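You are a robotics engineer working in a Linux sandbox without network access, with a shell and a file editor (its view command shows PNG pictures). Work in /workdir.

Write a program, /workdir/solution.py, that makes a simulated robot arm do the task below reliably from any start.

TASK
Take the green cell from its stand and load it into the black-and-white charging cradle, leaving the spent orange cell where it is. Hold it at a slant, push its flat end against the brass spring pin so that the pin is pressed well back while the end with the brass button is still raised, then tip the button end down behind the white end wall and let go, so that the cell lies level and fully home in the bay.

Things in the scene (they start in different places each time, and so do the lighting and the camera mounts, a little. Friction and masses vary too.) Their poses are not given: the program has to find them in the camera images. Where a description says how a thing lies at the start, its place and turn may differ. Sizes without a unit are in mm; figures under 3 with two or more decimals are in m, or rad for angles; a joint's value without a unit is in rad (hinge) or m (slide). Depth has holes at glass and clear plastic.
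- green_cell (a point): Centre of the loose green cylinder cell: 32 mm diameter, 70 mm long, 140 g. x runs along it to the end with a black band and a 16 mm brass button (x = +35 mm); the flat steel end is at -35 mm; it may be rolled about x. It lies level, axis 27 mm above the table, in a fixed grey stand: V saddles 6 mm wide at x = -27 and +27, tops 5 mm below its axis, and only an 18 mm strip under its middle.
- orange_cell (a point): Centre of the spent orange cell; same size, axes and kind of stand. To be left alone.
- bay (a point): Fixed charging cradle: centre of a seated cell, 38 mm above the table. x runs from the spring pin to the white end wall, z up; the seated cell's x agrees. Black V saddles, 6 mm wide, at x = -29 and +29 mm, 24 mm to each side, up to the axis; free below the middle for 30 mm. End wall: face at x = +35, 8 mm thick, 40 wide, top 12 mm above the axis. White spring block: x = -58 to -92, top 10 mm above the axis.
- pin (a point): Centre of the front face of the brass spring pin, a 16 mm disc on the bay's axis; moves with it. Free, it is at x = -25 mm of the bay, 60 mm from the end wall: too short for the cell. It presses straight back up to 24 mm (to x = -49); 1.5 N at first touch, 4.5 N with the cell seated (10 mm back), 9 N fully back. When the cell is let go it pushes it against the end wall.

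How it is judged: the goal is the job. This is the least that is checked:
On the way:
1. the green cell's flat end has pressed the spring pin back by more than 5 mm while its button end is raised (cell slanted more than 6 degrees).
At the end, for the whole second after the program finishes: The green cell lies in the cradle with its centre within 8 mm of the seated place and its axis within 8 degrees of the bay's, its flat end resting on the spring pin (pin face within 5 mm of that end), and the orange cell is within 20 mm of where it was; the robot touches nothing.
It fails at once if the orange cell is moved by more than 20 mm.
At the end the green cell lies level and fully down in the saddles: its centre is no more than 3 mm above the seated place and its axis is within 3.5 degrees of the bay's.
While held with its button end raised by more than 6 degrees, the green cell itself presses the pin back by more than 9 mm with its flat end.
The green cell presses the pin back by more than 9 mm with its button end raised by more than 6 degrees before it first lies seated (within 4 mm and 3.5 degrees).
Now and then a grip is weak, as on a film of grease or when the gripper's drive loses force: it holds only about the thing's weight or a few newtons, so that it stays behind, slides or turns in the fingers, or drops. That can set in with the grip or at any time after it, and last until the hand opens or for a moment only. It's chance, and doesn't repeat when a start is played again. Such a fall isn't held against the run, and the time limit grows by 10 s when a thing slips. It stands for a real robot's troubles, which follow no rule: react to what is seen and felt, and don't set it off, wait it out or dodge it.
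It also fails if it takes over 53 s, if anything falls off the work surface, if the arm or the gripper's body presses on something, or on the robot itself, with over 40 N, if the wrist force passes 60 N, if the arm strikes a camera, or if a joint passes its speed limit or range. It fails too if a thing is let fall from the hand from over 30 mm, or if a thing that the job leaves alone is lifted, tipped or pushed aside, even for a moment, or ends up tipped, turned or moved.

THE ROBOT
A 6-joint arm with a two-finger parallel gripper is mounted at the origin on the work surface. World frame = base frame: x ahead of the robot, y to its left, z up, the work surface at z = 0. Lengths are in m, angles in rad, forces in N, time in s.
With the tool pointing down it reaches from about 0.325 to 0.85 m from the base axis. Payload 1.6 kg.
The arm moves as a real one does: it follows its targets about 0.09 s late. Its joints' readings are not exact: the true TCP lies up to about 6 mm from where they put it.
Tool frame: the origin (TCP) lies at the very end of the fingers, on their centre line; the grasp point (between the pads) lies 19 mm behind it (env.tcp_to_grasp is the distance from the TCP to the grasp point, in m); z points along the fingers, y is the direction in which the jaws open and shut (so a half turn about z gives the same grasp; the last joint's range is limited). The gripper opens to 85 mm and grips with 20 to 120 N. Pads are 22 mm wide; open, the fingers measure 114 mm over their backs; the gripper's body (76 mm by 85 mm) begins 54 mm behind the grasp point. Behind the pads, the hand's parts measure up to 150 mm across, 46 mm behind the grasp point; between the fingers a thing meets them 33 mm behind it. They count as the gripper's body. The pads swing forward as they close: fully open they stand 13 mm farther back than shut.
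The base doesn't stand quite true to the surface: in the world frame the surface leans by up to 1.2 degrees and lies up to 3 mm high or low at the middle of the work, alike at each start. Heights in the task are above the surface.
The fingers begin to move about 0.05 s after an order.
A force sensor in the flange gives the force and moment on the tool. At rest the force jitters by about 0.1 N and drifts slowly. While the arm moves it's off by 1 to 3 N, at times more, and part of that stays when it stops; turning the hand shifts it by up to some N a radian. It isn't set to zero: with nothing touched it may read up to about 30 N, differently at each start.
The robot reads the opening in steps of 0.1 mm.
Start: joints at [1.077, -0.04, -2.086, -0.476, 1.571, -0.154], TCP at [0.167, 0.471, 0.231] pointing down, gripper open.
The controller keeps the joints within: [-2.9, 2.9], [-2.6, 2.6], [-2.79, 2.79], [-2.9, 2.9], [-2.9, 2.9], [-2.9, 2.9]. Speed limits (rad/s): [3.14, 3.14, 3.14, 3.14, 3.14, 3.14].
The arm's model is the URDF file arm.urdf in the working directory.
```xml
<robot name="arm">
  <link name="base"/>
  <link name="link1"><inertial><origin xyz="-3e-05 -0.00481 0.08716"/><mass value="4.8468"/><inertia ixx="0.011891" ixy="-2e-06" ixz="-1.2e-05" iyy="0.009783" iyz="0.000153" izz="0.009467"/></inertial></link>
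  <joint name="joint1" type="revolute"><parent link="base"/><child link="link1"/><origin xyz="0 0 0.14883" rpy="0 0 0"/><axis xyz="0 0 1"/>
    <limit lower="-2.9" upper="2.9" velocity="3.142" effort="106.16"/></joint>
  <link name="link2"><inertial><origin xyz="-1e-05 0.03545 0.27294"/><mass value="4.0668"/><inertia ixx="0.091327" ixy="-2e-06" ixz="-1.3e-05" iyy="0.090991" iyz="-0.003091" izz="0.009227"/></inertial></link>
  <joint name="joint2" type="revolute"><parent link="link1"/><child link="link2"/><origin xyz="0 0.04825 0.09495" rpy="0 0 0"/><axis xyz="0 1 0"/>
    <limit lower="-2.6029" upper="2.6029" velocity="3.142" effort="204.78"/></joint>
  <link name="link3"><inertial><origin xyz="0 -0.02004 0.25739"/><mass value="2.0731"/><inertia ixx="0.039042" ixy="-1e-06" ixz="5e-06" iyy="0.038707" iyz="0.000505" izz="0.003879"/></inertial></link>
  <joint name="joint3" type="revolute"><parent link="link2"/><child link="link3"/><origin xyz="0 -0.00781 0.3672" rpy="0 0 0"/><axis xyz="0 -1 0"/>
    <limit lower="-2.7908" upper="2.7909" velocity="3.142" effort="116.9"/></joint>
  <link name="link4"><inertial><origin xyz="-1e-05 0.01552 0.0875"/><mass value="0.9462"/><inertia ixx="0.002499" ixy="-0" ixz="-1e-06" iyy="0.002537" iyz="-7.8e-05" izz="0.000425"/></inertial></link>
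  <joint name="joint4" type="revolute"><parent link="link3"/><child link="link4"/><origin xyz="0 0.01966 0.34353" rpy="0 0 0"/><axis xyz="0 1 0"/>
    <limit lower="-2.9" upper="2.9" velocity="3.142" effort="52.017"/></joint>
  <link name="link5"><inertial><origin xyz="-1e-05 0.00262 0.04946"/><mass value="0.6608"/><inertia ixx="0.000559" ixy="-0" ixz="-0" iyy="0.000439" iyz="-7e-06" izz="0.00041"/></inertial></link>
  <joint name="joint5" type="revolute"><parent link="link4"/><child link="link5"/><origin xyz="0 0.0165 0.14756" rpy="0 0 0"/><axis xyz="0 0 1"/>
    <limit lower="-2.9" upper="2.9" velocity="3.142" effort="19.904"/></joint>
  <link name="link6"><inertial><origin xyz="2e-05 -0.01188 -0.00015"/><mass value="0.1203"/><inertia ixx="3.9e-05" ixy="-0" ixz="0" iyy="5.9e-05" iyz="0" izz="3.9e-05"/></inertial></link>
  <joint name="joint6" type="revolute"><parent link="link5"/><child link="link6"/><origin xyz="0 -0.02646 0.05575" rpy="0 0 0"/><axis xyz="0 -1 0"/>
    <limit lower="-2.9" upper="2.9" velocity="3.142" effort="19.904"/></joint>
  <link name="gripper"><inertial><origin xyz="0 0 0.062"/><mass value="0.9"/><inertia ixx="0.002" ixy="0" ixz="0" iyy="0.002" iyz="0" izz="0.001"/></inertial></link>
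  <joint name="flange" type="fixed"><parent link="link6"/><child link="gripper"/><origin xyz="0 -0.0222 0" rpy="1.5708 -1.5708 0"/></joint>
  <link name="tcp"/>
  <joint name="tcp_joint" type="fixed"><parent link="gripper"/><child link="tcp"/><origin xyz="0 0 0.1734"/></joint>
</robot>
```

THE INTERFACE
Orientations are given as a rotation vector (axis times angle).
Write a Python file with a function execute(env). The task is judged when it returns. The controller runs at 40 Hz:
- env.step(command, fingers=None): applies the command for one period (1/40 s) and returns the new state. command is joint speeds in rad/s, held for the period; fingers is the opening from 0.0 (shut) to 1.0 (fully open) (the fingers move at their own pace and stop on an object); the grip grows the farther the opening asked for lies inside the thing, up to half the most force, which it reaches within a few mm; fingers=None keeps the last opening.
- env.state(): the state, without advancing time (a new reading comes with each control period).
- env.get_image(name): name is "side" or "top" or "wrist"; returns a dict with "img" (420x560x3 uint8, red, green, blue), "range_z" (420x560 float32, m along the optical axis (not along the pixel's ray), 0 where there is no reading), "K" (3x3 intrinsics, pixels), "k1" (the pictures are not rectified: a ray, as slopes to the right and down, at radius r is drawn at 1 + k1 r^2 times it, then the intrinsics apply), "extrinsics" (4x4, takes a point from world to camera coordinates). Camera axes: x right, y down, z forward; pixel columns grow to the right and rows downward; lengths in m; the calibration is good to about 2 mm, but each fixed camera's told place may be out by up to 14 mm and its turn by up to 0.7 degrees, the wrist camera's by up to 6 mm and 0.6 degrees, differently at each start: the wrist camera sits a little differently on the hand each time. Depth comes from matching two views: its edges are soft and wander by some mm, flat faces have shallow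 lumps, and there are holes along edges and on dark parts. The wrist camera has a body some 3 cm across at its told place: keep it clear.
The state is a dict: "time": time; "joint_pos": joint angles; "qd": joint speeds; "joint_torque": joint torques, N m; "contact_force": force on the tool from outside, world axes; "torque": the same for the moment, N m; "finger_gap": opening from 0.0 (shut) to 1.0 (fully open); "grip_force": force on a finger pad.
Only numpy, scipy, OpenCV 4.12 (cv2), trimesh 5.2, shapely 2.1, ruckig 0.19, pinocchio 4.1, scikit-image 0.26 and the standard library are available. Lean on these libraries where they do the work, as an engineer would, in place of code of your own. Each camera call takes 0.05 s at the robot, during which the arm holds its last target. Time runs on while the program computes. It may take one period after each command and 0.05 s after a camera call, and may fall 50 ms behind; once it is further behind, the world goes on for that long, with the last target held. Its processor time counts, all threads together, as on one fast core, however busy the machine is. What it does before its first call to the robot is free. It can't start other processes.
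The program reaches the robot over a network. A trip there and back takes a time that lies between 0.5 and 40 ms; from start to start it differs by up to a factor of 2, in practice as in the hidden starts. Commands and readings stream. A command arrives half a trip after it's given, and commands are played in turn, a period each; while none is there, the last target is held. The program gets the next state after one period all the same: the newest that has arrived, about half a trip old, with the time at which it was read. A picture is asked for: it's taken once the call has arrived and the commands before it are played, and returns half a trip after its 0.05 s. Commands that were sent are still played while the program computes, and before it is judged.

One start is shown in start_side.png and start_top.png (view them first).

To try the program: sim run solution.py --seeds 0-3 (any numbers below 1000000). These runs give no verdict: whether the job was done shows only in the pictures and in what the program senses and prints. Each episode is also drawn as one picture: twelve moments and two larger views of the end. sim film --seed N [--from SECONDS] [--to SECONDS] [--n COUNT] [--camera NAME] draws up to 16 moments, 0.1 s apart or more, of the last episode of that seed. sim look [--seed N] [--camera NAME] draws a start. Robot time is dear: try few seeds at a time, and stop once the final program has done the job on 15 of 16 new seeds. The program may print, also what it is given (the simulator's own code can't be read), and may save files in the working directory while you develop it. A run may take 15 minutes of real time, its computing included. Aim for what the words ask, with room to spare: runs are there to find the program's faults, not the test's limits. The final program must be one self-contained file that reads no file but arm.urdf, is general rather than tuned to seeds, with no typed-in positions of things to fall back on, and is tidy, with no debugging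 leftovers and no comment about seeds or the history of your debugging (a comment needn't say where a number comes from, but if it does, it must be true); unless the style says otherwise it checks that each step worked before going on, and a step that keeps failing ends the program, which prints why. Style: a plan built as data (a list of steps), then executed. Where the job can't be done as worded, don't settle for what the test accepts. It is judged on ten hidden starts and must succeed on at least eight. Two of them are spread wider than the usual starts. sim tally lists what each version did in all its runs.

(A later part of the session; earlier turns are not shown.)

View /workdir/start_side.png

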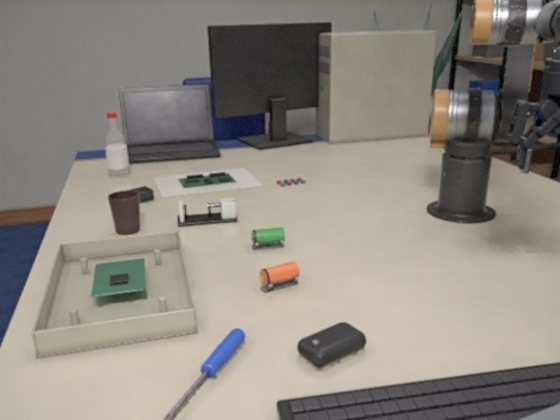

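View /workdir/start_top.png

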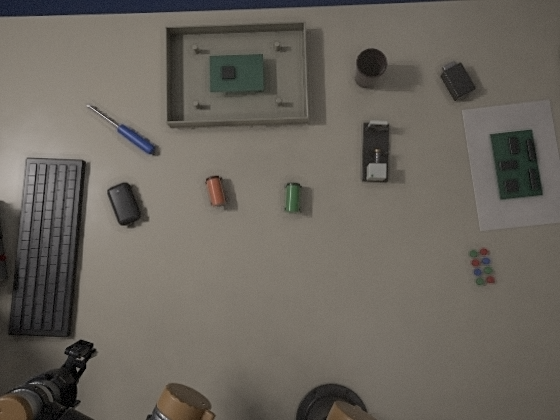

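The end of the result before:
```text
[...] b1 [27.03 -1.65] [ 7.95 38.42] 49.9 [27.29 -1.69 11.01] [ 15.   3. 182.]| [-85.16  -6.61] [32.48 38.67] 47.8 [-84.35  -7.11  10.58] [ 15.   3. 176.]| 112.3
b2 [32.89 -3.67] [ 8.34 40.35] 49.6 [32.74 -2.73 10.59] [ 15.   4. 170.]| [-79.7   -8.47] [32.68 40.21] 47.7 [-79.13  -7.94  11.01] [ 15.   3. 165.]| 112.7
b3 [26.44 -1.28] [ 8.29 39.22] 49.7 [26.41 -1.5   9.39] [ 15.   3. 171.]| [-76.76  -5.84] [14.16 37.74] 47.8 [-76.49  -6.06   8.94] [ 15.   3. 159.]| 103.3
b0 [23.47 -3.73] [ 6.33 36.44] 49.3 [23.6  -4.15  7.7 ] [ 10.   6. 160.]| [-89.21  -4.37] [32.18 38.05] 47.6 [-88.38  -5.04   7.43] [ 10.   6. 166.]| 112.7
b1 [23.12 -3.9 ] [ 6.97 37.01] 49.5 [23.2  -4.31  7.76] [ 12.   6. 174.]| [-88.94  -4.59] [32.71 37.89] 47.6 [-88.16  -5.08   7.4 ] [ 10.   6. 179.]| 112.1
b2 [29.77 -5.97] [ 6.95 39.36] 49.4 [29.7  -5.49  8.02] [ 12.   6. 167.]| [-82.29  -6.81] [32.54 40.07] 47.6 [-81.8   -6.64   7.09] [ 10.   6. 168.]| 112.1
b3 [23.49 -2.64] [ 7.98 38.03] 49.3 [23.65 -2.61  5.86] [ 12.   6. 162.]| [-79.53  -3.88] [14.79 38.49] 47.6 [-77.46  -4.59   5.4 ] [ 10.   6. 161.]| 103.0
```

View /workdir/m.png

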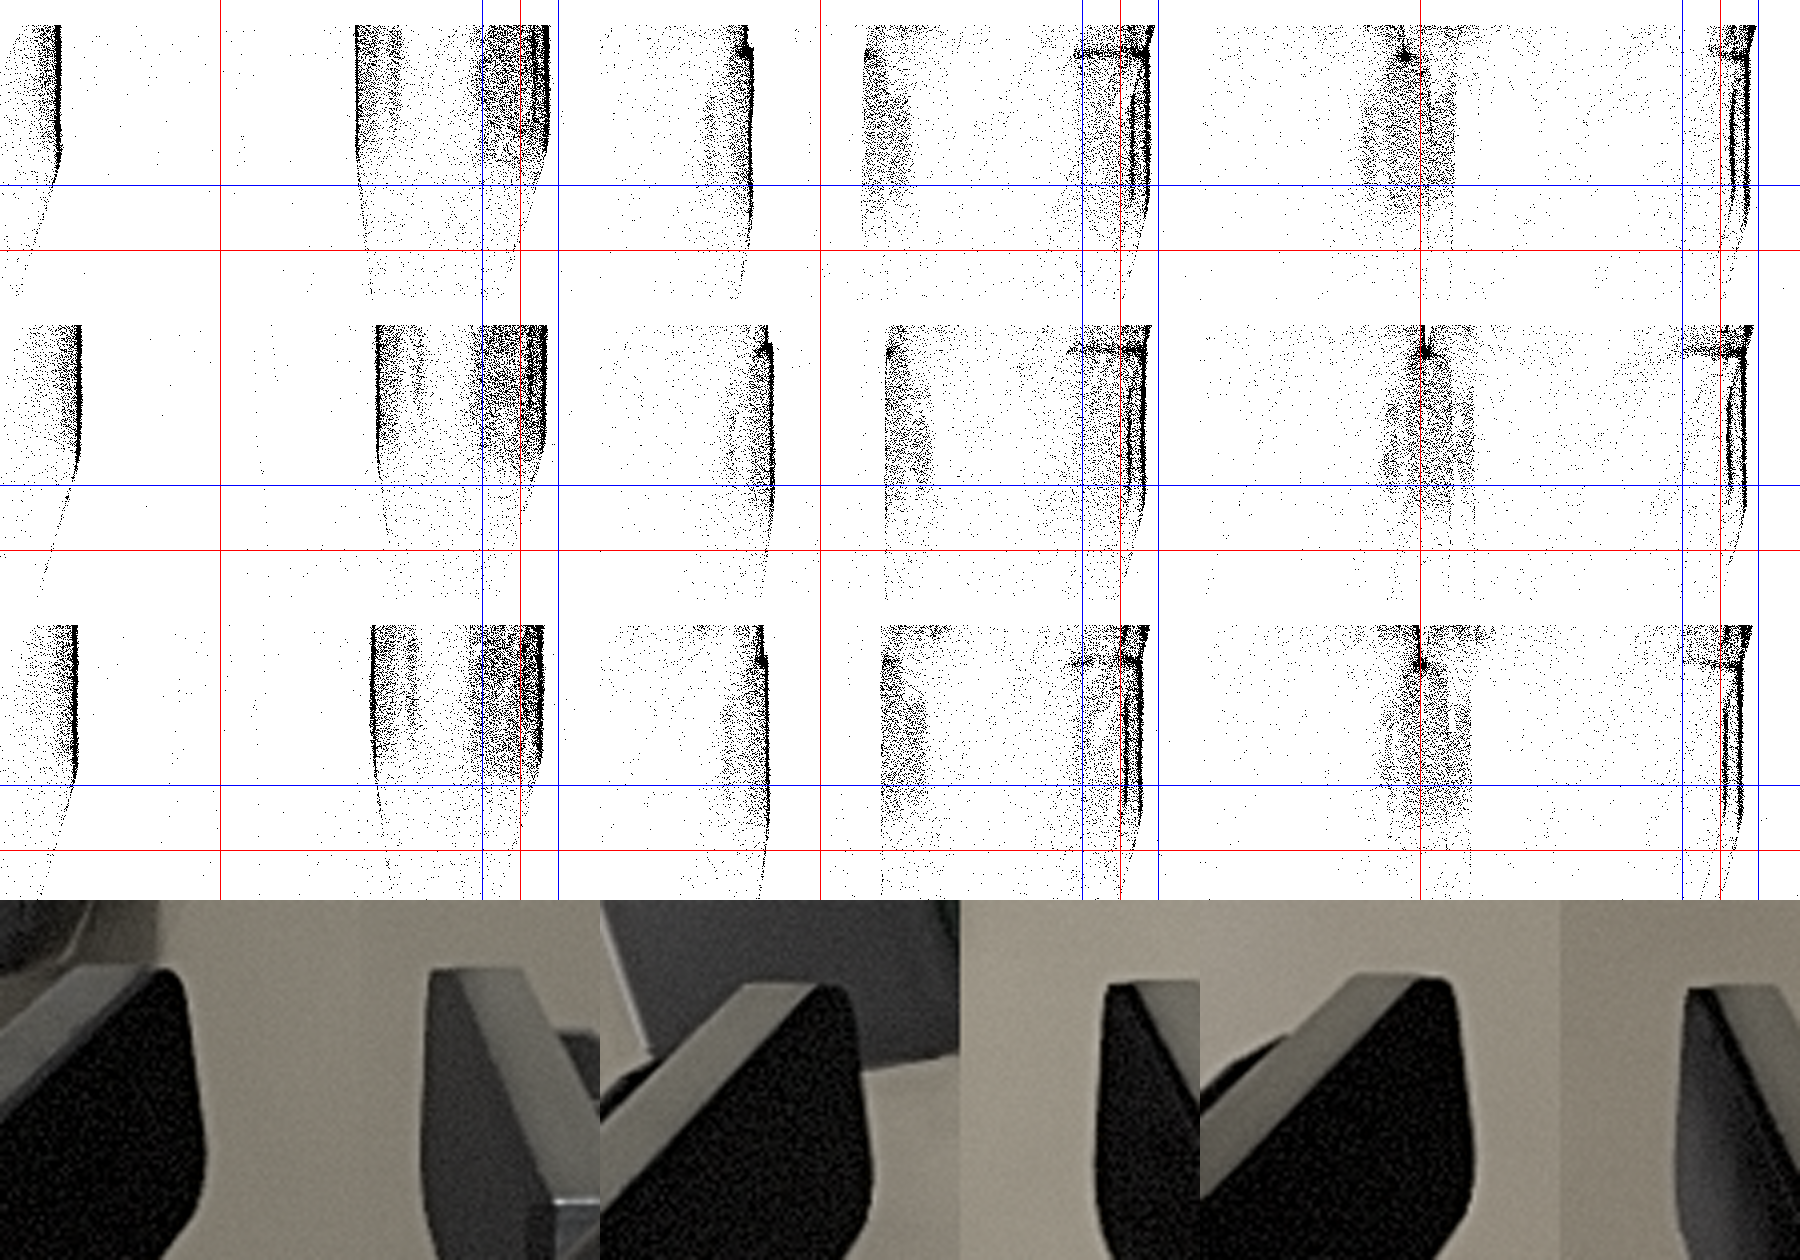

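```bash
cd /workdir; cat > solution.py <<'E'
"""Load the green cell into the charging cradle.

The job is the list PLAN at the end of this file. Every step checks its own result and raises
StepFailed if it is wrong; the plan says how to recover and where to take the job up again.

The top camera gives rough places. Everything fine (cradle, cell, the cell's seat in the fingers)
is measured with the wrist camera, so that errors of its mount and of the arm largely cancel.
Poses are 4x4 matrices; units are m, rad, N and s.
"""
from collections import Counter
from dataclasses import dataclass
from functools import lru_cache
from typing import Callable, Optional

import cv2
import numpy as np
import pinocchio as pin
import ruckig
from scipy.interpolate import CubicSpline
from scipy.optimize import least_squares
from scipy.spatial import cKDTree
from scipy.spatial.transform import Rotation

cv2.setNumThreads(1)

# Robot
PERIOD = 1 / 40
JOINT_RANGE = np.array([2.9, 2.6, 2.79, 2.9, 2.9, 2.9]) - 0.05
JOINT_SPEED = 1.8
REACH = (0.33, 0.82)
FULL_GAP = 0.085
PAD_HALF_WIDTH = 0.011
FINGER_THICKNESS = 0.0145
OPEN_TIP_Z = -0.0135            # tips of the fully open fingers, in the tool frame

# Cell, in its own frame
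CELL_RADIUS = 0.016
CELL_HALF = 0.035
BAND_X = 0.026                  # where the green sleeve meets the black band

# Cradle, in the bay's frame
BAY_HEIGHT = 0.038
WALL_FACE_X = 0.035
WALL_TOP = np.array([0.039, 0.0, 0.012])
BLOCK_TOP = np.array([-0.075, 0.0, 0.010])

# Holding
GRASP_DEPTH = 0.013             # the cell's axis lies this far behind the TCP
APPROACH_GAP = 0.058
SQUEEZE_GAP = 0.018
FIRM_GRIP = 20.0
CARRY_HEIGHT = 0.085
LOOK_HEIGHT = 0.12

# Loading: x and z of the centre of the cell's flat end in the bay's frame, and the cell's slant
SLANT = np.radians(28)
ABOVE_PIN = (-0.014, 0.045, SLANT)
BEFORE_PIN = (-0.018, 0.007, SLANT)
PIN_PRESSED = (-0.042, 0.006, SLANT)
TIPPED = (-0.042, 0.003, 0.0)
OVER_SEAT = (-0.037, 0.003, 0.0)
BELOW_SEAT = (-0.037, -0.004, 0.0)

MAX_FAILURES = 3
UP = np.array([0.0, 0.0, 1.0])


class StepFailed(Exception):
    """A step's check showed that it did not work."""


def require(condition, complaint):
    if not condition:
        raise StepFailed(complaint)


# ---------------------------------------------------------------- geometry

def unit(vector):
    return vector / np.linalg.norm(vector)


def pose(rotation, position):
    matrix = np.eye(4)
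    matrix[:3, :3], matrix[:3, 3] = rotation, position
    return matrix


def shift(x=0.0, y=0.0, z=0.0):
    return pose(np.eye(3), (x, y, z))


def turn(axis, angle):
    return pose(Rotation.from_euler(axis, angle).as_matrix(), np.zeros(3))


def frame(origin, x_axis, up=UP):
    """The pose with this origin and x axis whose z axis is nearest to `up`."""
    x = unit(x_axis)
    y = unit(np.cross(up, x))
    return pose(np.column_stack([x, y, np.cross(x, y)]), origin)


def from_frame(placement, points):
    return np.asarray(points) @ placement[:3, :3].T + placement[:3, 3]


def to_frame(placement, points):
    return (np.asarray(points) - placement[:3, 3]) @ placement[:3, :3]


def grid(*axes):
    return np.stack(np.meshgrid(*axes, indexing="ij"), axis=-1).reshape(-1, len(axes))


def angle_between(a, b):
    return np.arccos(np.clip(unit(a) @ unit(b), -1, 1))


def flatten(direction, normal):
    return unit(direction - (direction @ normal) * normal)


def cell_in_bay(end_x, end_z, slant):
    return shift(end_x, 0, end_z) @ turn("y", -slant) @ shift(CELL_HALF)


DOWN = turn("x", np.pi)         # a tool that points down; the wrist camera is on its +x side


@dataclass
class Plane:
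    point: np.ndarray
    normal: np.ndarray

    def height(self, points):
        return (points - self.point) @ self.normal

    def at_height(self, point, height):
        return point + (height - self.height(point)) * self.normal


# ---------------------------------------------------------------- vision

@lru_cache
def pixel_rays(intrinsics, k1, shape):
    """The ray (at unit depth) of every pixel."""
    pixels = np.float32(grid(np.arange(shape[0]), np.arange(shape[1]))[:, None, ::-1])
    slopes = cv2.undistortPoints(np.ascontiguousarray(pixels), np.reshape(intrinsics, (3, 3)),
                                 np.array([k1, 0, 0, 0]))
    return np.dstack([slopes.reshape(*shape, 2), np.ones(shape, np.float32)])


class Picture:
    """A colour and depth image, with its points in the frame in which `camera` is given."""

    def __init__(self, raw, camera):
        self.camera, self.K, self.k1 = camera, np.asarray(raw["K"]), float(raw["k1"])
        self.rgb = cv2.GaussianBlur(raw["img"], (3, 3), 0)
        self.hsv = cv2.cvtColor(self.rgb, cv2.COLOR_RGB2HSV)
        self.depth = np.float32(raw["range_z"])
        self.valid = self.depth > 0
        rays = pixel_rays(tuple(self.K.ravel()), self.k1, self.depth.shape)
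        self.points = cv2.transform(rays * self.depth[..., None], camera[:3])
        self.green = cv2.inRange(self.hsv, (45, 60, 25), (72, 255, 255)) > 0

    def sample(self, image, points):
        """The values of `image` where the points are drawn; zero outside the picture."""
        local = to_frame(self.camera, points)
        slopes = local[..., :2] / local[..., 2:]
        slopes *= 1 + self.k1 * (slopes ** 2).sum(-1, keepdims=True)
        pixels = np.rint(slopes @ self.K[:2, :2].T + self.K[:2, 2]).astype(int)
        inside = ((pixels >= 0) & (pixels < self.depth.shape[::-1])).all(-1)
        pixels[~inside] = 0
        values = image[pixels[..., 1], pixels[..., 0]]
        values[~inside] = 0
        return values

    def cloud(self, stride):
        return self.points[::stride, ::stride][self.valid[::stride, ::stride]]

    def blobs(self, mask, min_pixels):
        """The connected parts of a mask that have depth, largest first, as sets of points."""
        mask = cv2.morphologyEx(np.uint8(mask), cv2.MORPH_CLOSE, np.ones((3, 3)))
        _, labels, stats, _ = cv2.connectedComponentsWithStats(mask)
        areas = stats[1:, cv2.CC_STAT_AREA]
        parts = (self.points[(labels == i + 1) & self.valid]
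                 for i in np.argsort(-areas) if areas[i] >= min_pixels)
        return [np.float64(part) for part in parts if len(part) >= min_pixels / 2]


def principal_axes(points):
    """Directions of a set of points, longest first, and the lengths of a box that is like it."""
    variances, directions = np.linalg.eigh(np.cov(points.T))
    return directions.T[::-1], np.sqrt(12 * np.abs(variances[::-1]))


def fit_table(picture):
    points = np.float64(picture.cloud(5))
    points = points[abs(points[:, 2]) < 0.05]
    require(len(points) > 500, "the table is not in view")
    plane = Plane(np.median(points, axis=0), UP)
    for tolerance in (0.015, 0.008, 0.004, 0.003):
        near = points[abs(plane.height(points)) < tolerance]
        normal = principal_axes(near)[0][2]
        plane = Plane(near.mean(axis=0), normal * np.sign(normal[2]))
    return plane


def measure_mount_error(picture):
    """How far the open pads appear from their true place, in a picture in the tool's frame."""
    points = picture.cloud(1)
    points = points[(abs(points[:, 2] + 0.032) < 0.008) & (abs(points[:, 0]) < 0.02)]
    pads = [points[abs(points[:, 1] - side * FULL_GAP / 2) < 0.015] for side in (-1, 1)]
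    require(min(map(len, pads)) > 100, "the fingers are not in the wrist camera's view")
    edge_x = np.mean([np.percentile(pad[:, 0], 85) for pad in pads])
    inner_y = [np.median(pad[abs(pad[:, 0] - edge_x + 0.008) < 0.004, 1]) for pad in pads]
    flanks_y = np.array(inner_y) + [-0.004, 0.004]
    edge_x = np.mean([np.median(pad[abs(pad[:, 1] - y) < 0.0015, 0])
                      for pad, y in zip(pads, flanks_y)])

    along = OPEN_TIP_Z + np.arange(-0.008, 0.008, 0.0002)
    contrast = 0
    for y in flanks_y:
        strip = grid([edge_x], y + np.linspace(-0.0015, 0.0015, 9), along).reshape(9, -1, 3)
        colours = picture.sample(picture.rgb, strip).mean(axis=0)
        contrast = contrast + np.linalg.norm(colours[8:] - colours[:-8], axis=1)
    error = np.array([edge_x - PAD_HALF_WIDTH, np.mean(inner_y),
                      along[4 + contrast.argmax()] - OPEN_TIP_Z])
    require(np.linalg.norm(error) < 0.012, "the fingers do not look as they should")
    return error


def spot_cell(picture, table):
    """Rough place and heading of a green thing of the cell's size, or None."""
    heights = table.height(picture.points)
    raised = picture.green & (~picture.valid | ((heights > 0.008) & (heights < 0.09)))
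    for points in picture.blobs(raised, 50):
        directions, (length, width) = principal_axes(points[:, :2])
        if 0.025 < length < 0.08 and 0.008 < width < 0.042:
            centre = np.median(points, axis=0) - 0.8 * CELL_RADIUS * UP
            return frame(centre, np.append(directions[0], 0))
    return None


def spot_cradle(picture, table):
    """Rough pose of the bay: a white block, then a black well, then a white wall."""
    heights = table.height(picture.points)
    saturation, value = picture.hsv[..., 1], picture.hsv[..., 2]
    table_value = np.median(value[picture.valid & (abs(heights) < 0.004)])
    white = (picture.valid & (heights > 0.022) & (heights < 0.065)
             & (saturation < 50) & (value > 0.75 * table_value))
    black = value < 0.6 * table_value
    well = grid(np.linspace(-0.015, 0.02, 8), np.linspace(-0.016, 0.016, 5), [-0.03])
    wall = WALL_TOP + grid([-0.002, 0, 0.002], np.linspace(-0.016, 0.016, 9), [0])
    best_score, best = 1.2, None
    for points in picture.blobs(white, 80):
        if not all(0.022 < size < 0.06 for size in principal_axes(points[:, :2])[1]):
            continue
        top = table.at_height(np.median(points, axis=0), BAY_HEIGHT + BLOCK_TOP[2])
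        for heading in np.radians(np.arange(0, 360, 3)):
            bay = shift(*top) @ turn("z", heading) @ shift(*-BLOCK_TOP)
            score = (picture.sample(black, from_frame(bay, well)).mean()
                     + picture.sample(white, from_frame(bay, wall)).mean())
            if score > best_score:
                best_score, best = score, bay
    require(best is not None, "the cradle is not in the top camera's view")
    return best


def fit_top_face(picture, table, bay, centre, size):
    """The centre of one of the cradle's white top faces, near where `bay` puts it."""
    local = to_frame(bay, picture.points) - centre
    height = BAY_HEIGHT + centre[2]
    mask = (picture.valid & (abs(local[..., 0]) < 0.045) & (abs(local[..., 1]) < 0.05)
            & (abs(table.height(picture.points) - height) < 0.004) & (picture.hsv[..., 1] < 60))
    for points in picture.blobs(mask, 120):
        # Sliding each point along its ray onto the face takes out the noise of the depth.
        eye = picture.camera[:3, 3]
        heights = table.height(points)
        scale = (table.height(eye) - np.median(heights)) / (table.height(eye) - heights)
        points = to_frame(bay, eye + (points - eye) * scale[:, None])
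        low, high = np.percentile(points, [2, 98], axis=0)
        if (abs((high - low)[:2] - size) < 0.008).all():
            return table.at_height(from_frame(bay, (low + high) / 2), height)
    raise StepFailed("the cradle's white parts do not look as they should")


def fit_cradle(picture, rough):
    table = fit_table(picture)
    wall = fit_top_face(picture, table, rough, WALL_TOP, (0.008, 0.040))
    block = fit_top_face(picture, table, rough, BLOCK_TOP, (0.034, 0.040))
    require(abs(np.linalg.norm(wall - block) - np.linalg.norm(WALL_TOP - BLOCK_TOP)) < 0.005,
            "the cradle's wall and block are not the right distance apart")
    return frame(wall, flatten(wall - block, table.normal), table.normal) @ shift(*-WALL_TOP)


def fit_cylinder(points, eye):
    """A frame on the axis of the cell-sized cylinder through the points, with z facing the eye."""
    middle = np.median(points, axis=0)
    towards = unit(eye - middle)
    fits = []
    for direction in principal_axes(points)[0][:2]:
        start = frame(middle, direction, towards) @ shift(z=-0.8 * CELL_RADIUS)
        local = to_frame(start, points)

        def misfit(p):
            offsets = np.cross(local - [0, p[0], p[1]], unit(np.array([1, p[2], p[3]])))
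            return 1000 * (np.linalg.norm(offsets, axis=1) - CELL_RADIUS)

        fit = least_squares(misfit, np.zeros(4), loss="cauchy", f_scale=0.5,
                            x_scale=[0.001, 0.001, 0.05, 0.05], max_nfev=25)
        origin = from_frame(start, [0, *fit.x[:2]])
        axis = frame(origin, start[:3, :3] @ [1, *fit.x[2:]], eye - origin)
        fits.append((np.median(abs(fit.fun)), axis))
    error, axis = min(fits, key=lambda fit: fit[0])
    require(error < 1.0, "the green thing in view is not shaped like the cell")
    return axis


def fit_cell(picture, near, up):
    """The pose of the cell, which is sought around the point `near` in a close picture."""
    close = np.linalg.norm(picture.points - np.float32(near), axis=-1) < 0.09
    sleeve = cv2.erode(np.uint8(picture.green), np.ones((5, 5))) > 0
    parts = picture.blobs(sleeve & (close | ~picture.valid), 500)
    require(parts, "the cell is not in the wrist camera's view")
    points = np.vstack(parts)
    axis = fit_cylinder(points[::len(points) // 500 + 1], picture.camera[:3, 3])

    # Walk along the side that faces the camera to where the green gives way to the black band.
    pitch = 0.00025
    along = np.arange(-0.08, 0.08, pitch)
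    x, around = np.meshgrid(along, np.linspace(-0.8, 0.8, 15))
    skin = from_frame(axis, np.dstack([x, CELL_RADIUS * np.sin(around),
                                       CELL_RADIUS * np.cos(around)]))
    green = picture.sample(picture.green, skin).mean(axis=0) > 0.4
    runs = np.flatnonzero(np.diff(np.r_[0, green, 0])).reshape(-1, 2)
    require(len(runs), "the cell's sleeve cannot be made out")
    first, last = runs[np.diff(runs).argmax()]
    value = picture.sample(picture.hsv[..., 2], skin)
    seen_depth = picture.sample(picture.depth, skin)
    on_skin = abs(seen_depth - to_frame(picture.camera, skin)[..., 2]) < 0.003
    band = ((value > 0) & (value < 0.85 * np.median(value[:, first:last]))
            & (on_skin | (seen_depth == 0)) & ~picture.sample(picture.green, skin)).mean(axis=0)
    behind, ahead = band[max(first - 20, 0):first].sum(), band[last:last + 20].sum()
    require(max(behind, ahead) > 8, "the cell's black band cannot be made out")
    sense, edge = (1, along[last - 1]) if ahead > behind else (-1, along[first])
    return frame(from_frame(axis, [edge - sense * BAND_X, 0, 0]), sense * axis[:3, 0], up)


# ---------------------------------------------------------------- robot

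class Robot:
    """Smooth, force-guarded motion, the fingers and the cameras."""

    def __init__(self, env):
        self.env = env
        self.model = pin.buildModelFromUrdf("arm.urdf")
        self.data = self.model.createData()
        self.tcp = self.model.getFrameId("tcp")
        self.state = env.state()
        self.target = np.array(self.state["joint_pos"])
        self.home = self.target.copy()
        self.told_mount = self.mount = None

    # Kinematics

    def forward(self, joints):
        pin.framesForwardKinematics(self.model, self.data, joints)
        return self.data.oMf[self.tcp].homogeneous.copy()

    def inverse(self, goal, joints):
        joints = joints.copy()
        for _ in range(60):
            now = self.forward(joints)
            error = np.r_[goal[:3, 3] - now[:3, 3], pin.log3(goal[:3, :3] @ now[:3, :3].T)]
            if np.linalg.norm(error) < 1e-6:
                return joints
            jacobian = pin.computeFrameJacobian(self.model, self.data, joints, self.tcp,
                                                pin.LOCAL_WORLD_ALIGNED)
            change = np.linalg.lstsq(jacobian, error, rcond=1e-4)[0]
            joints += change / max(1, abs(change).max() / 0.3)
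        raise StepFailed("a pose is out of the arm's reach")

    def joints_for(self, goal):
        """Joints for a pose; the hand is turned as far towards it as the last joint allows."""
        seed = self.home.copy()
        seed[0] = np.arctan2(goal[1, 3], goal[0, 3])
        seed[5] = (seed[0] - np.arctan2(goal[1, 0], goal[0, 0]) + np.pi) % (2 * np.pi) - np.pi
        joints = self.inverse(goal, seed)
        limit = JOINT_RANGE[5] - 0.05
        joints[5] = np.clip((joints[5] + np.pi) % (2 * np.pi) - np.pi, -limit, limit)
        return joints

    @property
    def tool(self):
        return self.forward(np.asarray(self.state["joint_pos"]))

    @property
    def gap(self):
        return self.state["finger_gap"] * FULL_GAP

    @property
    def holding(self):
        return self.gap > 1.6 * CELL_RADIUS and self.state["grip_force"] > 0

    # Motion

    def step(self, joints, gap=None):
        fingers = None if gap is None else gap / FULL_GAP
        self.state = self.env.step((joints - self.target) / PERIOD, fingers)
        self.target = joints

    def dwell(self, seconds):
        """Hold still, and return the mean force on the tool meanwhile."""
        forces = []
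        for _ in range(round(seconds / PERIOD)):
            self.step(self.target)
            forces.append(self.state["contact_force"])
        return np.mean(forces, axis=0)

    def settle(self):
        self.dwell(0.15)
        for _ in range(20):
            if abs(np.asarray(self.state["qd"])).max() < 0.008:
                break
            self.step(self.target)

    def set_gap(self, gap):
        """Move the fingers and wait until they stand still."""
        gaps = []
        while len(gaps) < 60 and (len(gaps) < 8 or np.ptp(gaps[-4:]) > 0.00025):
            self.step(self.target, gap)
            gaps.append(self.gap)

    def follow(self, waypoints, speed, stop_force=None, carrying=False):
        """Follow a spline through joint waypoints. Returns whether a touch stopped it early."""
        path = CubicSpline(np.linspace(0, 1, len(waypoints)), waypoints)
        samples = path(np.linspace(0, 1, 21))
        require((abs(samples) < JOINT_RANGE).all(), "a move would pass a joint's range")
        places = np.array([self.forward(joints)[:3, 3] for joints in samples])
        cruise_time = 20 * max(np.linalg.norm(np.diff(places, axis=0), axis=1).max() / speed,
                               abs(np.diff(samples, axis=0)).max() / JOINT_SPEED, 0.005)
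        ramp_time = 0.12 + 0.6 * speed
        limits = ruckig.InputParameter(1)
        limits.current_position, limits.target_position = [0.0], [1.0]
        limits.max_velocity = [1 / cruise_time]
        limits.max_acceleration = [1 / cruise_time / ramp_time]
        limits.max_jerk = [2 / cruise_time / ramp_time ** 2]
        timing = ruckig.Trajectory(1)
        ruckig.Ruckig(1).calculate(limits, timing)

        baseline = self.dwell(0.1) if stop_force else None
        strikes = 0
        for time in np.arange(PERIOD, timing.duration + PERIOD, PERIOD):
            self.step(path(timing.at_time(min(time, timing.duration))[0][0]))
            if carrying and not self.holding:
                self.brake(path, timing, time)
                raise StepFailed("the cell has dropped from the fingers")
            if stop_force:
                felt = np.linalg.norm(self.state["contact_force"] - baseline)
                strikes = strikes + 1 if felt > stop_force else 0
                if strikes >= 2:
                    self.back_off()
                    return True
        self.settle()
        return False

    def brake(self, path, timing, time):
        for rate in np.linspace(0.9, 0.1, 9):
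            time = min(time + rate * PERIOD, timing.duration)
            self.step(path(timing.at_time(time)[0][0]))
        self.settle()

    def back_off(self):
        """Take back the lead that the target has over the arm."""
        lead = self.target - self.state["joint_pos"]
        for _ in range(2):
            self.step(self.target - lead / 2)
        self.settle()

    def zero_target(self):
        """At rest, make the target that is kept here agree with the joints' readings."""
        self.dwell(0.25)
        self.target = np.array(self.state["joint_pos"])

    def travel(self, *goals, speed=0.5, **guards):
        """Sweep through distant poses in joint space."""
        return self.follow([self.target, *map(self.joints_for, goals)], speed, **guards)

    def trace(self, poses, speed, **guards):
        """Pass through closely spaced poses."""
        waypoints = [self.target]
        for goal in poses:
            waypoints.append(self.inverse(goal, waypoints[-1]))
        return self.follow(waypoints, speed, **guards)

    def move(self, goal, speed, **guards):
        """Go to a pose in a straight line."""
        start = self.forward(self.target)
        twist = pin.log3(goal[:3, :3] @ start[:3, :3].T)
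        poses = [pose(pin.exp3(share * twist) @ start[:3, :3],
                      start[:3, 3] + share * (goal[:3, 3] - start[:3, 3]))
                 for share in np.linspace(0, 1, 7)[1:]]
        return self.trace(poses, speed, **guards)

    def rise(self, height, speed=0.2, **guards):
        """Go straight up until the TCP is at least this high."""
        now = self.forward(self.target)
        if now[2, 3] < height - 0.003:
            return self.move(shift(z=height - now[2, 3]) @ now, speed, **guards)
        return False

    # Cameras

    def calibrate_wrist_camera(self):
        raw = self.env.get_image("wrist")
        self.told_mount = np.linalg.inv(raw["extrinsics"] @ self.tool)
        self.mount = shift(*-measure_mount_error(Picture(raw, self.told_mount))) @ self.told_mount

    def look_from_top(self):
        raw = self.env.get_image("top")
        return Picture(raw, np.linalg.inv(raw["extrinsics"]))

    def look(self):
        """A wrist picture in the world's frame."""
        raw = self.env.get_image("wrist")
        return Picture(raw, np.linalg.inv(self.told_mount @ raw["extrinsics"]) @ self.mount)

    def look_at_hand(self):
        """A wrist picture in the tool's frame."""
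        return Picture(self.env.get_image("wrist"), self.mount)


# ---------------------------------------------------------------- the job

class Job:
    """The steps and recoveries that PLAN is made of, and what is known about the scene."""

    def __init__(self, env):
        self.robot = Robot(env)
        self.table = None           # as the top camera sees it
        self.clutter = None         # x and y of whatever stood on the table at the start
        self.bay = None
        self.cell = None            # where the cell was last seen lying
        self.stand = None
        self.grasp = None           # tool pose and finger gap for taking the cell
        self.hold = None            # the cell in the tool's frame
        self.pin_pressed = False

    # Finding things

    def survey(self):
        robot = self.robot
        robot.zero_target()
        robot.calibrate_wrist_camera()
        picture = robot.look_from_top()
        self.table = fit_table(picture)
        self.bay = spot_cradle(picture, self.table)
        self.cell = self.stand = spot_cell(picture, self.table)
        require(self.cell is not None, "the green cell is not in the top camera's view")
        points = picture.cloud(2)
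        heights = self.table.height(points)
        self.clutter = points[(heights > 0.012) & (heights < 0.2), :2]

    def view_of_cradle(self):
        """The tool pose that puts the wrist camera over the cradle's middle line."""
        return self.bay @ shift(-0.03, self.robot.mount[1, 3], 0.07) @ DOWN

    def measure_cradle(self):
        self.robot.travel(self.view_of_cradle())
        self.bay = fit_cradle(self.robot.look(), self.bay)

    def look_at_cell(self, heading):
        """Hover over the cell's last known place and measure its pose."""
        robot = self.robot
        place = self.cell[:3, 3]
        require(REACH[0] < np.hypot(*place[:2]) < REACH[1], "the cell lies out of reach")
        robot.travel(frame(place, flatten(heading, UP)) @ shift(-0.01, 0, 0.075) @ DOWN)
        picture = robot.look()
        self.cell = fit_cell(picture, place, UP)
        return picture

    def measure_cell(self):
        place, heading = self.cell[:3, 3], self.cell[:3, 0]
        picture = self.look_at_cell(heading * np.sign(heading[:2] @ place[:2]))
        if angle_between(flatten(self.cell[:3, 0], UP), self.robot.tool[:3, 0]) > 0.5:
            picture = self.look_at_cell(self.cell[:3, 0])
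        self.grasp = self.choose_grasp(picture)

    def choose_grasp(self, picture):
        """The first grasp, from the best to the most makeshift, that has room for the fingers."""
        table = fit_table(picture)
        points = picture.cloud(2)
        local = to_frame(self.cell, points)
        on_cell = ((np.hypot(local[:, 1], local[:, 2]) < CELL_RADIUS + 0.004)
                   & (abs(local[:, 0]) < CELL_HALF + 0.004))
        others = points[~on_cell & (np.linalg.norm(local, axis=1) < 0.07)
                        & (table.height(points) > 0.003)]
        heading = flatten(self.cell[:3, 0], table.normal)
        options = [(along, 0.0, depth, gap) for along in (0, -0.008, 0.008, -0.018, 0.018)
                   for depth in (GRASP_DEPTH, 0.006) for gap in (APPROACH_GAP, 0.042)]
        options += [(0, quarter, depth, FULL_GAP) for depth in (GRASP_DEPTH, 0.006)
                    for quarter in (np.pi / 2, -np.pi / 2)]
        for along, twist, depth, gap in options:
            centre = from_frame(self.cell, [along, 0, 0])
            tool = frame(centre, heading, table.normal) @ turn("z", twist) @ DOWN @ shift(z=depth)
            x, y, z = to_frame(tool, others).T
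            in_the_way = ((abs(x) < PAD_HALF_WIDTH + 0.003) & (z < 0.001)
                          & (abs(y) > gap / 2 - 0.003) & (abs(y) < gap / 2 + FINGER_THICKNESS))
            if in_the_way.sum() < 12:
                return self.robot.forward(self.robot.joints_for(tool)), gap
        raise StepFailed("there is no room for the fingers around the cell")

    # Taking the cell

    def measure_hold(self):
        require(self.robot.holding, "the cell is not in the fingers")
        return fit_cell(self.robot.look_at_hand(), [0, 0, -GRASP_DEPTH], -UP)

    def check_hold(self, slide=0.002, swing=np.radians(3)):
        """Measure the hold anew and make sure that the cell has stayed put in the fingers."""
        before, self.hold = self.hold, self.measure_hold()
        slid = np.linalg.norm(self.hold[:3, 3] - before[:3, 3])
        swung = angle_between(self.hold[:3, 0], before[:3, 0])
        require(slid < slide and swung < swing, "the cell has slipped in the fingers by "
                f"{1000 * slid:.1f} mm and {np.degrees(swung):.1f} degrees")

    def take_cell(self):
        robot = self.robot
        tool, gap = self.grasp
        robot.step(robot.target, gap)
        robot.move(tool @ shift(z=-0.04), 0.2)
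        require(not robot.move(tool, 0.06, stop_force=8), "the fingers struck something")
        robot.set_gap(SQUEEZE_GAP)
        self.pin_pressed = False
        self.hold = self.measure_hold()
        require(robot.state["grip_force"] > FIRM_GRIP, "the grip is weak")

    def lift_cell(self):
        self.robot.rise(CARRY_HEIGHT, 0.12, carrying=True)
        self.check_hold()

    def route_to(self, goal):
        """A pose halfway to the goal, chosen so that the cell is not carried over other things."""
        start = self.robot.tool
        a, b = start[:2, 3], goal[:2, 3]
        spare = ((np.linalg.norm(self.clutter - self.stand[:2, 3], axis=1) > 0.055)
                 & (np.linalg.norm(self.clutter - self.bay[:2, 3], axis=1) > 0.12))
        clutter = cKDTree(self.clutter[spare])
        across = unit(np.array([a[1] - b[1], b[0] - a[0]]))

        def merit(middle):
            track = CubicSpline([0, 0.5, 1], [a, middle, b])(np.linspace(0.1, 0.9, 17))
            room = np.minimum(clutter.query(track)[0], 0.08)
            return room.min() + room.mean() - 0.1 * np.linalg.norm(middle - (a + b) / 2)

        middles = [(a + b) / 2 + offset * across for offset in np.linspace(-0.15, 0.15, 11)]
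        middles = [m for m in middles if REACH[0] + 0.03 < np.linalg.norm(m) < REACH[1] - 0.03]
        halfway = self.robot.forward((self.robot.target + self.robot.joints_for(goal)) / 2)
        halfway[:2, 3] = max(middles, key=merit, default=halfway[:2, 3])
        halfway[2, 3] = max(start[2, 3], goal[2, 3])
        return halfway

    def carry_to_cradle(self):
        require(abs(self.hold[0, 3]) < 0.0095 and angle_between(self.hold[:3, 0], [1, 0, 0]) < 0.15,
                "the cell is not held squarely by its middle")
        goal = self.tool_for(ABOVE_PIN)
        self.robot.travel(self.route_to(goal), goal, speed=0.22, carrying=True)
        self.check_hold()

    # Loading it

    def tool_for(self, stage):
        return self.bay @ cell_in_bay(*stage) @ np.linalg.inv(self.hold)

    def lower_before_pin(self):
        touched = self.robot.move(self.tool_for(BEFORE_PIN), 0.06, stop_force=8, carrying=True)
        require(not touched, "the cell struck the cradle on the way down")

    def press_pin(self):
        robot = self.robot
        free = robot.dwell(0.15)
        jammed = robot.move(self.tool_for(PIN_PRESSED), 0.03, stop_force=16, carrying=True)
        push = (robot.dwell(0.15) - free) @ self.bay[:3, 0]
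        require(not jammed, "the cell jammed while pressing the pin")
        self.check_hold()
        require(push > 4.0, f"the pin pushes back with only {push:.1f} N")
        self.pin_pressed = True
        print(f"the pin pushes back with {push:.1f} N")

    def tip_down(self):
        stages = np.linspace(PIN_PRESSED, TIPPED, 7)[1:]
        jammed = self.robot.trace(map(self.tool_for, stages), 0.03, stop_force=18, carrying=True)
        self.hold = self.measure_hold()
        cell = np.linalg.inv(self.bay) @ self.robot.tool @ self.hold
        button = from_frame(cell, [CELL_HALF, 0, 0])
        require(not jammed and button[0] < WALL_FACE_X + 0.002 and button[2] < WALL_TOP[2],
                "the button end has not gone down behind the wall")

    def seat(self):
        robot = self.robot
        robot.move(self.tool_for(OVER_SEAT), 0.02, stop_force=10, carrying=True)
        robot.move(self.tool_for(BELOW_SEAT), 0.006, stop_force=5, carrying=True)
        cell = np.linalg.inv(self.bay) @ robot.tool @ self.hold
        require(cell[2, 3] < 0.005, "the cell stopped short of the saddles")

    def let_go(self):
        robot = self.robot
        robot.set_gap(APPROACH_GAP)
        require(robot.gap > APPROACH_GAP - 0.005, "the fingers did not open")
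        robot.rise(self.bay[2, 3] + 0.04, 0.15)

    def seat_error(self):
        """Look at the cell in the cradle: its offset from the seated place, and its tilt."""
        robot = self.robot
        robot.step(robot.target, FULL_GAP)
        robot.move(self.view_of_cradle(), 0.2)
        self.cell = fit_cell(robot.look(), self.bay[:3, 3], UP)
        return to_frame(self.bay, self.cell[:3, 3]), angle_between(self.cell[:3, 0], self.bay[:3, 0])

    def inspect(self):
        offset, tilt = self.seat_error()
        finding = (f"the cell lies {np.round(1000 * offset, 1)} mm and {np.degrees(tilt):.1f} "
                   "degrees from the seated pose")
        require(np.linalg.norm(offset) < 0.004 and offset[2] < 0.002 and tilt < np.radians(2.5),
                finding)
        print(finding)

    # Recoveries. Each may return the name of a step that overrides where the plan resumes.

    def clear_spot(self):
        """The nearest place on the table with room for the cell and the fingers."""
        here = self.robot.tool[:2, 3]
        spots = here + grid(*[np.arange(-0.24, 0.241, 0.015)] * 2)
        radii = np.linalg.norm(spots, axis=1)
        spots = spots[(radii > REACH[0] + 0.06) & (radii < REACH[1] - 0.12)]
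        room = np.minimum(cKDTree(self.clutter).query(spots)[0], 0.1)
        return spots[np.argmax(room - 0.15 * np.linalg.norm(spots - here, axis=1))]

    def put_down(self):
        """Lay the held cell on a clear part of the table."""
        robot = self.robot
        robot.rise(CARRY_HEIGHT + 0.01, 0.06, stop_force=25, carrying=True)
        spot = np.append(self.clear_spot(), robot.tool[2, 3])
        heading = flatten(robot.tool[:3, 0], UP)
        robot.travel(frame(spot, heading) @ DOWN, speed=0.2, carrying=True)
        table = fit_table(robot.look())
        try:
            self.hold = self.measure_hold()
        except StepFailed:
            require(robot.holding, "the cell has dropped from the fingers")
        axis = self.hold[:3, 0]
        pitch = np.clip(np.arctan2(-axis[2] * np.sign(axis[0]), abs(axis[0]) + 1e-6), -0.5, 0.5)
        pitch *= abs(axis[1]) < 0.5
        level = frame(spot, flatten(heading, table.normal), table.normal) @ turn("y", pitch) @ DOWN
        fingertips = from_frame(level, grid([-PAD_HALF_WIDTH, PAD_HALF_WIDTH], [0], [0]))
        ends = from_frame(level @ self.hold, [[-CELL_HALF, 0, 0], [CELL_HALF, 0, 0]])
        tips_clear = table.height(fingertips).min()
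        cell_clear = table.height(ends) - CELL_RADIUS
        robot.move(shift(z=0.008 - min(tips_clear, cell_clear.min())) @ level, 0.12, carrying=True)
        robot.move(shift(z=-min(tips_clear, cell_clear.max() + 0.003)) @ level, 0.015, stop_force=5)
        self.cell = frame(*(robot.tool @ self.hold)[:3, [3, 0]].T)

    def find_cell_again(self):
        """Find the cell once it has come to rest, from the wrist or else from the top camera."""
        robot = self.robot
        last, parked = None, False
        for _ in range(20):
            picture = robot.look()
            cell = spot_cell(picture, fit_table(picture))
            if cell is None:
                cell = spot_cell(robot.look_from_top(), self.table)
            if cell is None:
                require(not parked, "the cell is nowhere to be seen")
                robot.follow([robot.target, robot.home], 0.7)
                parked = True
            elif last is not None and np.linalg.norm(cell[:3, 3] - last[:3, 3]) < 0.003:
                self.cell = cell
                return
            last = cell
            robot.dwell(0.2)
        raise StepFailed("the cell does not come to rest")

    def open_and_find(self):
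        """With the cell supported or gone, open the hand, draw back and find the cell."""
        robot = self.robot
        robot.set_gap(min(max(robot.gap + 0.012, self.grasp[1] if self.grasp else 0), FULL_GAP))
        robot.rise(LOOK_HEIGHT)
        robot.set_gap(FULL_GAP)
        self.find_cell_again()

    def start_over(self):
        """Get the cell out of the hand, if it is still there, so that it can be taken anew."""
        if self.robot.holding:
            try:
                self.put_down()
            except StepFailed:
                if self.robot.holding:
                    raise
        self.open_and_find()

    def put_back(self):
        """Return the cell to where it has just been lifted from."""
        robot = self.robot
        if robot.holding:
            robot.move(self.grasp[0] @ shift(z=-0.025), 0.1, stop_force=6)
            robot.move(self.grasp[0], 0.025, stop_force=5)
        self.open_and_find()

    def back_out(self):
        """Ease the cell off the pin before starting over."""
        robot = self.robot
        if robot.holding:
            end = to_frame(self.bay, from_frame(robot.tool @ self.hold, [-CELL_HALF, 0, 0]))
            relief = self.bay[:3, :3] @ (max(BEFORE_PIN[0] - end[0], 0) * np.array([1, 0, 0.5]))
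            robot.move(shift(*relief) @ robot.tool, 0.04, stop_force=20)
        self.start_over()

    def press_home(self):
        """Push a cell that hangs between pin and wall down with the shut fingers."""
        robot = self.robot
        self.open_and_find()
        if np.linalg.norm(self.cell[:3, 3] - self.bay[:3, 3]) > 0.03:
            return "measure the cell"
        offset, tilt = self.seat_error()
        if not self.pin_pressed or np.linalg.norm(offset[:2]) > 0.005 or tilt > np.radians(14):
            return "measure the cell"
        robot.set_gap(0.0)
        robot.move(self.bay @ shift(z=offset[2] + CELL_RADIUS + 0.008) @ DOWN, 0.12, stop_force=8)
        robot.move(self.bay @ shift(z=CELL_RADIUS - 0.003) @ DOWN, 0.01, stop_force=12)
        robot.rise(self.bay[2, 3] + 0.045, 0.1)
        return None


@dataclass(frozen=True)
class Step:
    name: str
    action: Callable
    recovery: Optional[Callable] = None     # run when the action fails
    resume: Optional[str] = None            # the step to go on with then; by default the same


PLAN = [
    Step("survey the table", Job.survey),
    Step("measure the cradle", Job.measure_cradle),
    Step("measure the cell", Job.measure_cell, Job.open_and_find),
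    Step("take the cell", Job.take_cell, Job.open_and_find, "measure the cell"),
    Step("lift the cell", Job.lift_cell, Job.put_back, "measure the cell"),
    Step("carry it to the cradle", Job.carry_to_cradle, Job.start_over, "measure the cell"),
    Step("lower it before the pin", Job.lower_before_pin, Job.start_over, "measure the cell"),
    Step("press the pin back", Job.press_pin, Job.back_out, "measure the cell"),
    Step("tip the button end down", Job.tip_down, Job.back_out, "measure the cell"),
    Step("seat the cell", Job.seat, Job.press_home, "inspect"),
    Step("let go", Job.let_go),
    Step("inspect", Job.inspect, Job.press_home),
]


def execute(env):
    job = Job(env)
    names = [step.name for step in PLAN]
    failures = Counter()
    index = 0
    while index < len(PLAN):
        step = PLAN[index]
        try:
            step.action(job)
            index += 1
        except StepFailed as failure:
            failures[step.name] += 1
            print(f"{job.robot.state['time']:.1f} s: '{step.name}' failed: {failure}")
            if failures[step.name] >= MAX_FAILURES:
                print(f"giving up: '{step.name}' has failed {MAX_FAILURES} times")
                return
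            try:
                override = step.recovery(job) if step.recovery else None
            except StepFailed as trouble:
                print(f"giving up: could not recover: {trouble}")
                return
            index = names.index(override or step.resume or step.name)
    print(f"{job.robot.state['time']:.1f} s: the cell is loaded")
E
cat > dev/k5.py <<'E'
import pickle,glob,sys,time;sys.path.insert(0,'.');from solution import *
np.set_printoptions(precision=2,suppress=True,linewidth=160)
class E:
    def state(s):return {'joint_pos':np.zeros(6)}
r=Robot(E());inv=np.linalg.inv
for p in sorted(glob.glob('data/cap*')):
    d=pickle.load(open(p,'rb'));T=r.forward(d['state']['joint_pos']);w=d['wrist']
    t=time.process_time();e=measure_mount_error(Picture(w,inv(w['extrinsics']@T)))*1e3
    P=Picture(d['top'],inv(d['top']['extrinsics']));tb=fit_table(P);print(e,spot_cell(P,tb)[:3,[3,0]].T.ravel(),spot_cradle(P,tb)[:3,[3,0]].T.ravel(),time.process_time()-t)
for p in sorted(glob.glob('data/ex1*')):
    d=pickle.load(open(p,'rb'))
    for n in('c0','c1','b0','b1'):
        w=d[n];T=r.forward(w['st']['joint_pos']);e=measure_mount_error(Picture(w,inv(w['extrinsics']@T)))*1e3
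        t=time.process_time();P=Picture(w,inv(w['extrinsics']))
        if n[0]=='c':
            C=fit_cell(P,d['C'][:3,3],UP);t=time.process_time()-t
            xs=np.arange(-.045,.045,.0002);pts=from_frame(C,grid(xs,[0],[.016]));g=P.sample(P.green,pts);ex=xs[np.flatnonzero(np.diff(g))]*1e3,fit_table(P).height(C[:3,3])*1e3,np.degrees(C[:3,0]@fit_table(P).normal)
        else:C=fit_cradle(P,d['B']);t=time.process_time()-t;ex=''
        print(n,e,C[:3,3]*1e3,np.degrees(np.arctan2(C[1,0],C[0,0])).round(2),ex,round(t,3))
E
python3 dev/k5.py
```

```text
[-5.17  1.42 -3.2 ] [ 0.46  0.28  0.03 -0.9   0.44  0.  ] [ 0.62 -0.18  0.05  0.97 -0.26  0.  ] 0.11238103099999996
[-0.41  0.89 -6.8 ] [ 0.55  0.2   0.03 -0.93  0.35  0.  ] [ 0.56 -0.26  0.05  1.    0.    0.  ] 0.06990603800000006
[-3.3  -3.56 -4.8 ] [ 0.52  0.36  0.02 -1.    0.08  0.  ] [ 0.54 -0.08  0.04  0.93  0.36  0.  ] 0.054466587000000066
[-4.04  2.35 -6.  ] [ 0.51  0.38  0.03 -0.97 -0.26  0.  ] [ 0.52 -0.16  0.04  0.93 -0.36  0.  ] 0.05586517099999999
c0 [-3.25 -3.51 -5.  ] [526.73 354.5   22.97] -4.99 (array([-36.6,  25.6]), np.float64(26.53746207922436), np.float64(0.16338046890541746)) 0.046
c1 [-3.22 -3.53 -5.6 ] [526.69 354.64  23.01] -5.2 (array([-35.8,  25.8,  31.2,  32.4]), np.float64(26.491671205478998), np.float64(-0.08110351531703044)) 0.044
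b0 [-3.28 -3.52 -5.  ] [ 539.9  -101.49   36.59] 17.89  0.048
b1 [-3.25 -3.51 -5.6 ] [ 540.42 -101.94   36.62] 17.74  0.035
c0 [-4.18  2.43 -5.8 ] [494.56 377.86  23.76] 13.4 (array([-35.6,  26.2,  30.8,  31.2]), np.float64(26.585203919003565), np.float64(0.04644742432820009)) 0.047
c1 [-3.99  2.52 -6.  ] [495.05 377.71  24.03] 13.98 (array([-35.6,  26. ,  30.8,  32.4]), np.float64(26.68645944799856), np.float64(0.24445939622204071)) 0.045
b0 [-4.2   2.37 -5.8 ] [ 509.58 -157.62   37.63] -19.21  0.03
b1 [-4.19  2.36 -5.8 ] [ 509.42 -158.38   37.74] -19.28  0.03
c0 [-5.11  1.36 -3.2 ] [447.36 280.12  22.7 ] -26.24 (array([-35.4,  26.2,  30.8,  32.4]), np.float64(26.459427337671087), np.float64(0.02105435385631645)) 0.048
c1 [-5.14  1.36 -3.2 ] [447.12 280.79  22.82] -25.62 (array([-34.8,  25.8,  31.6,  33.6]), np.float64(26.53056078157145), np.float64(0.12631772686246634)) 0.045
b0 [-5.27  1.22 -2.6 ] [ 599.71 -187.37   34.88] -17.08  0.042
b1 [-5.12  1.25 -2.8 ] [ 599.37 -187.2    34.8 ] -16.81  0.034
```

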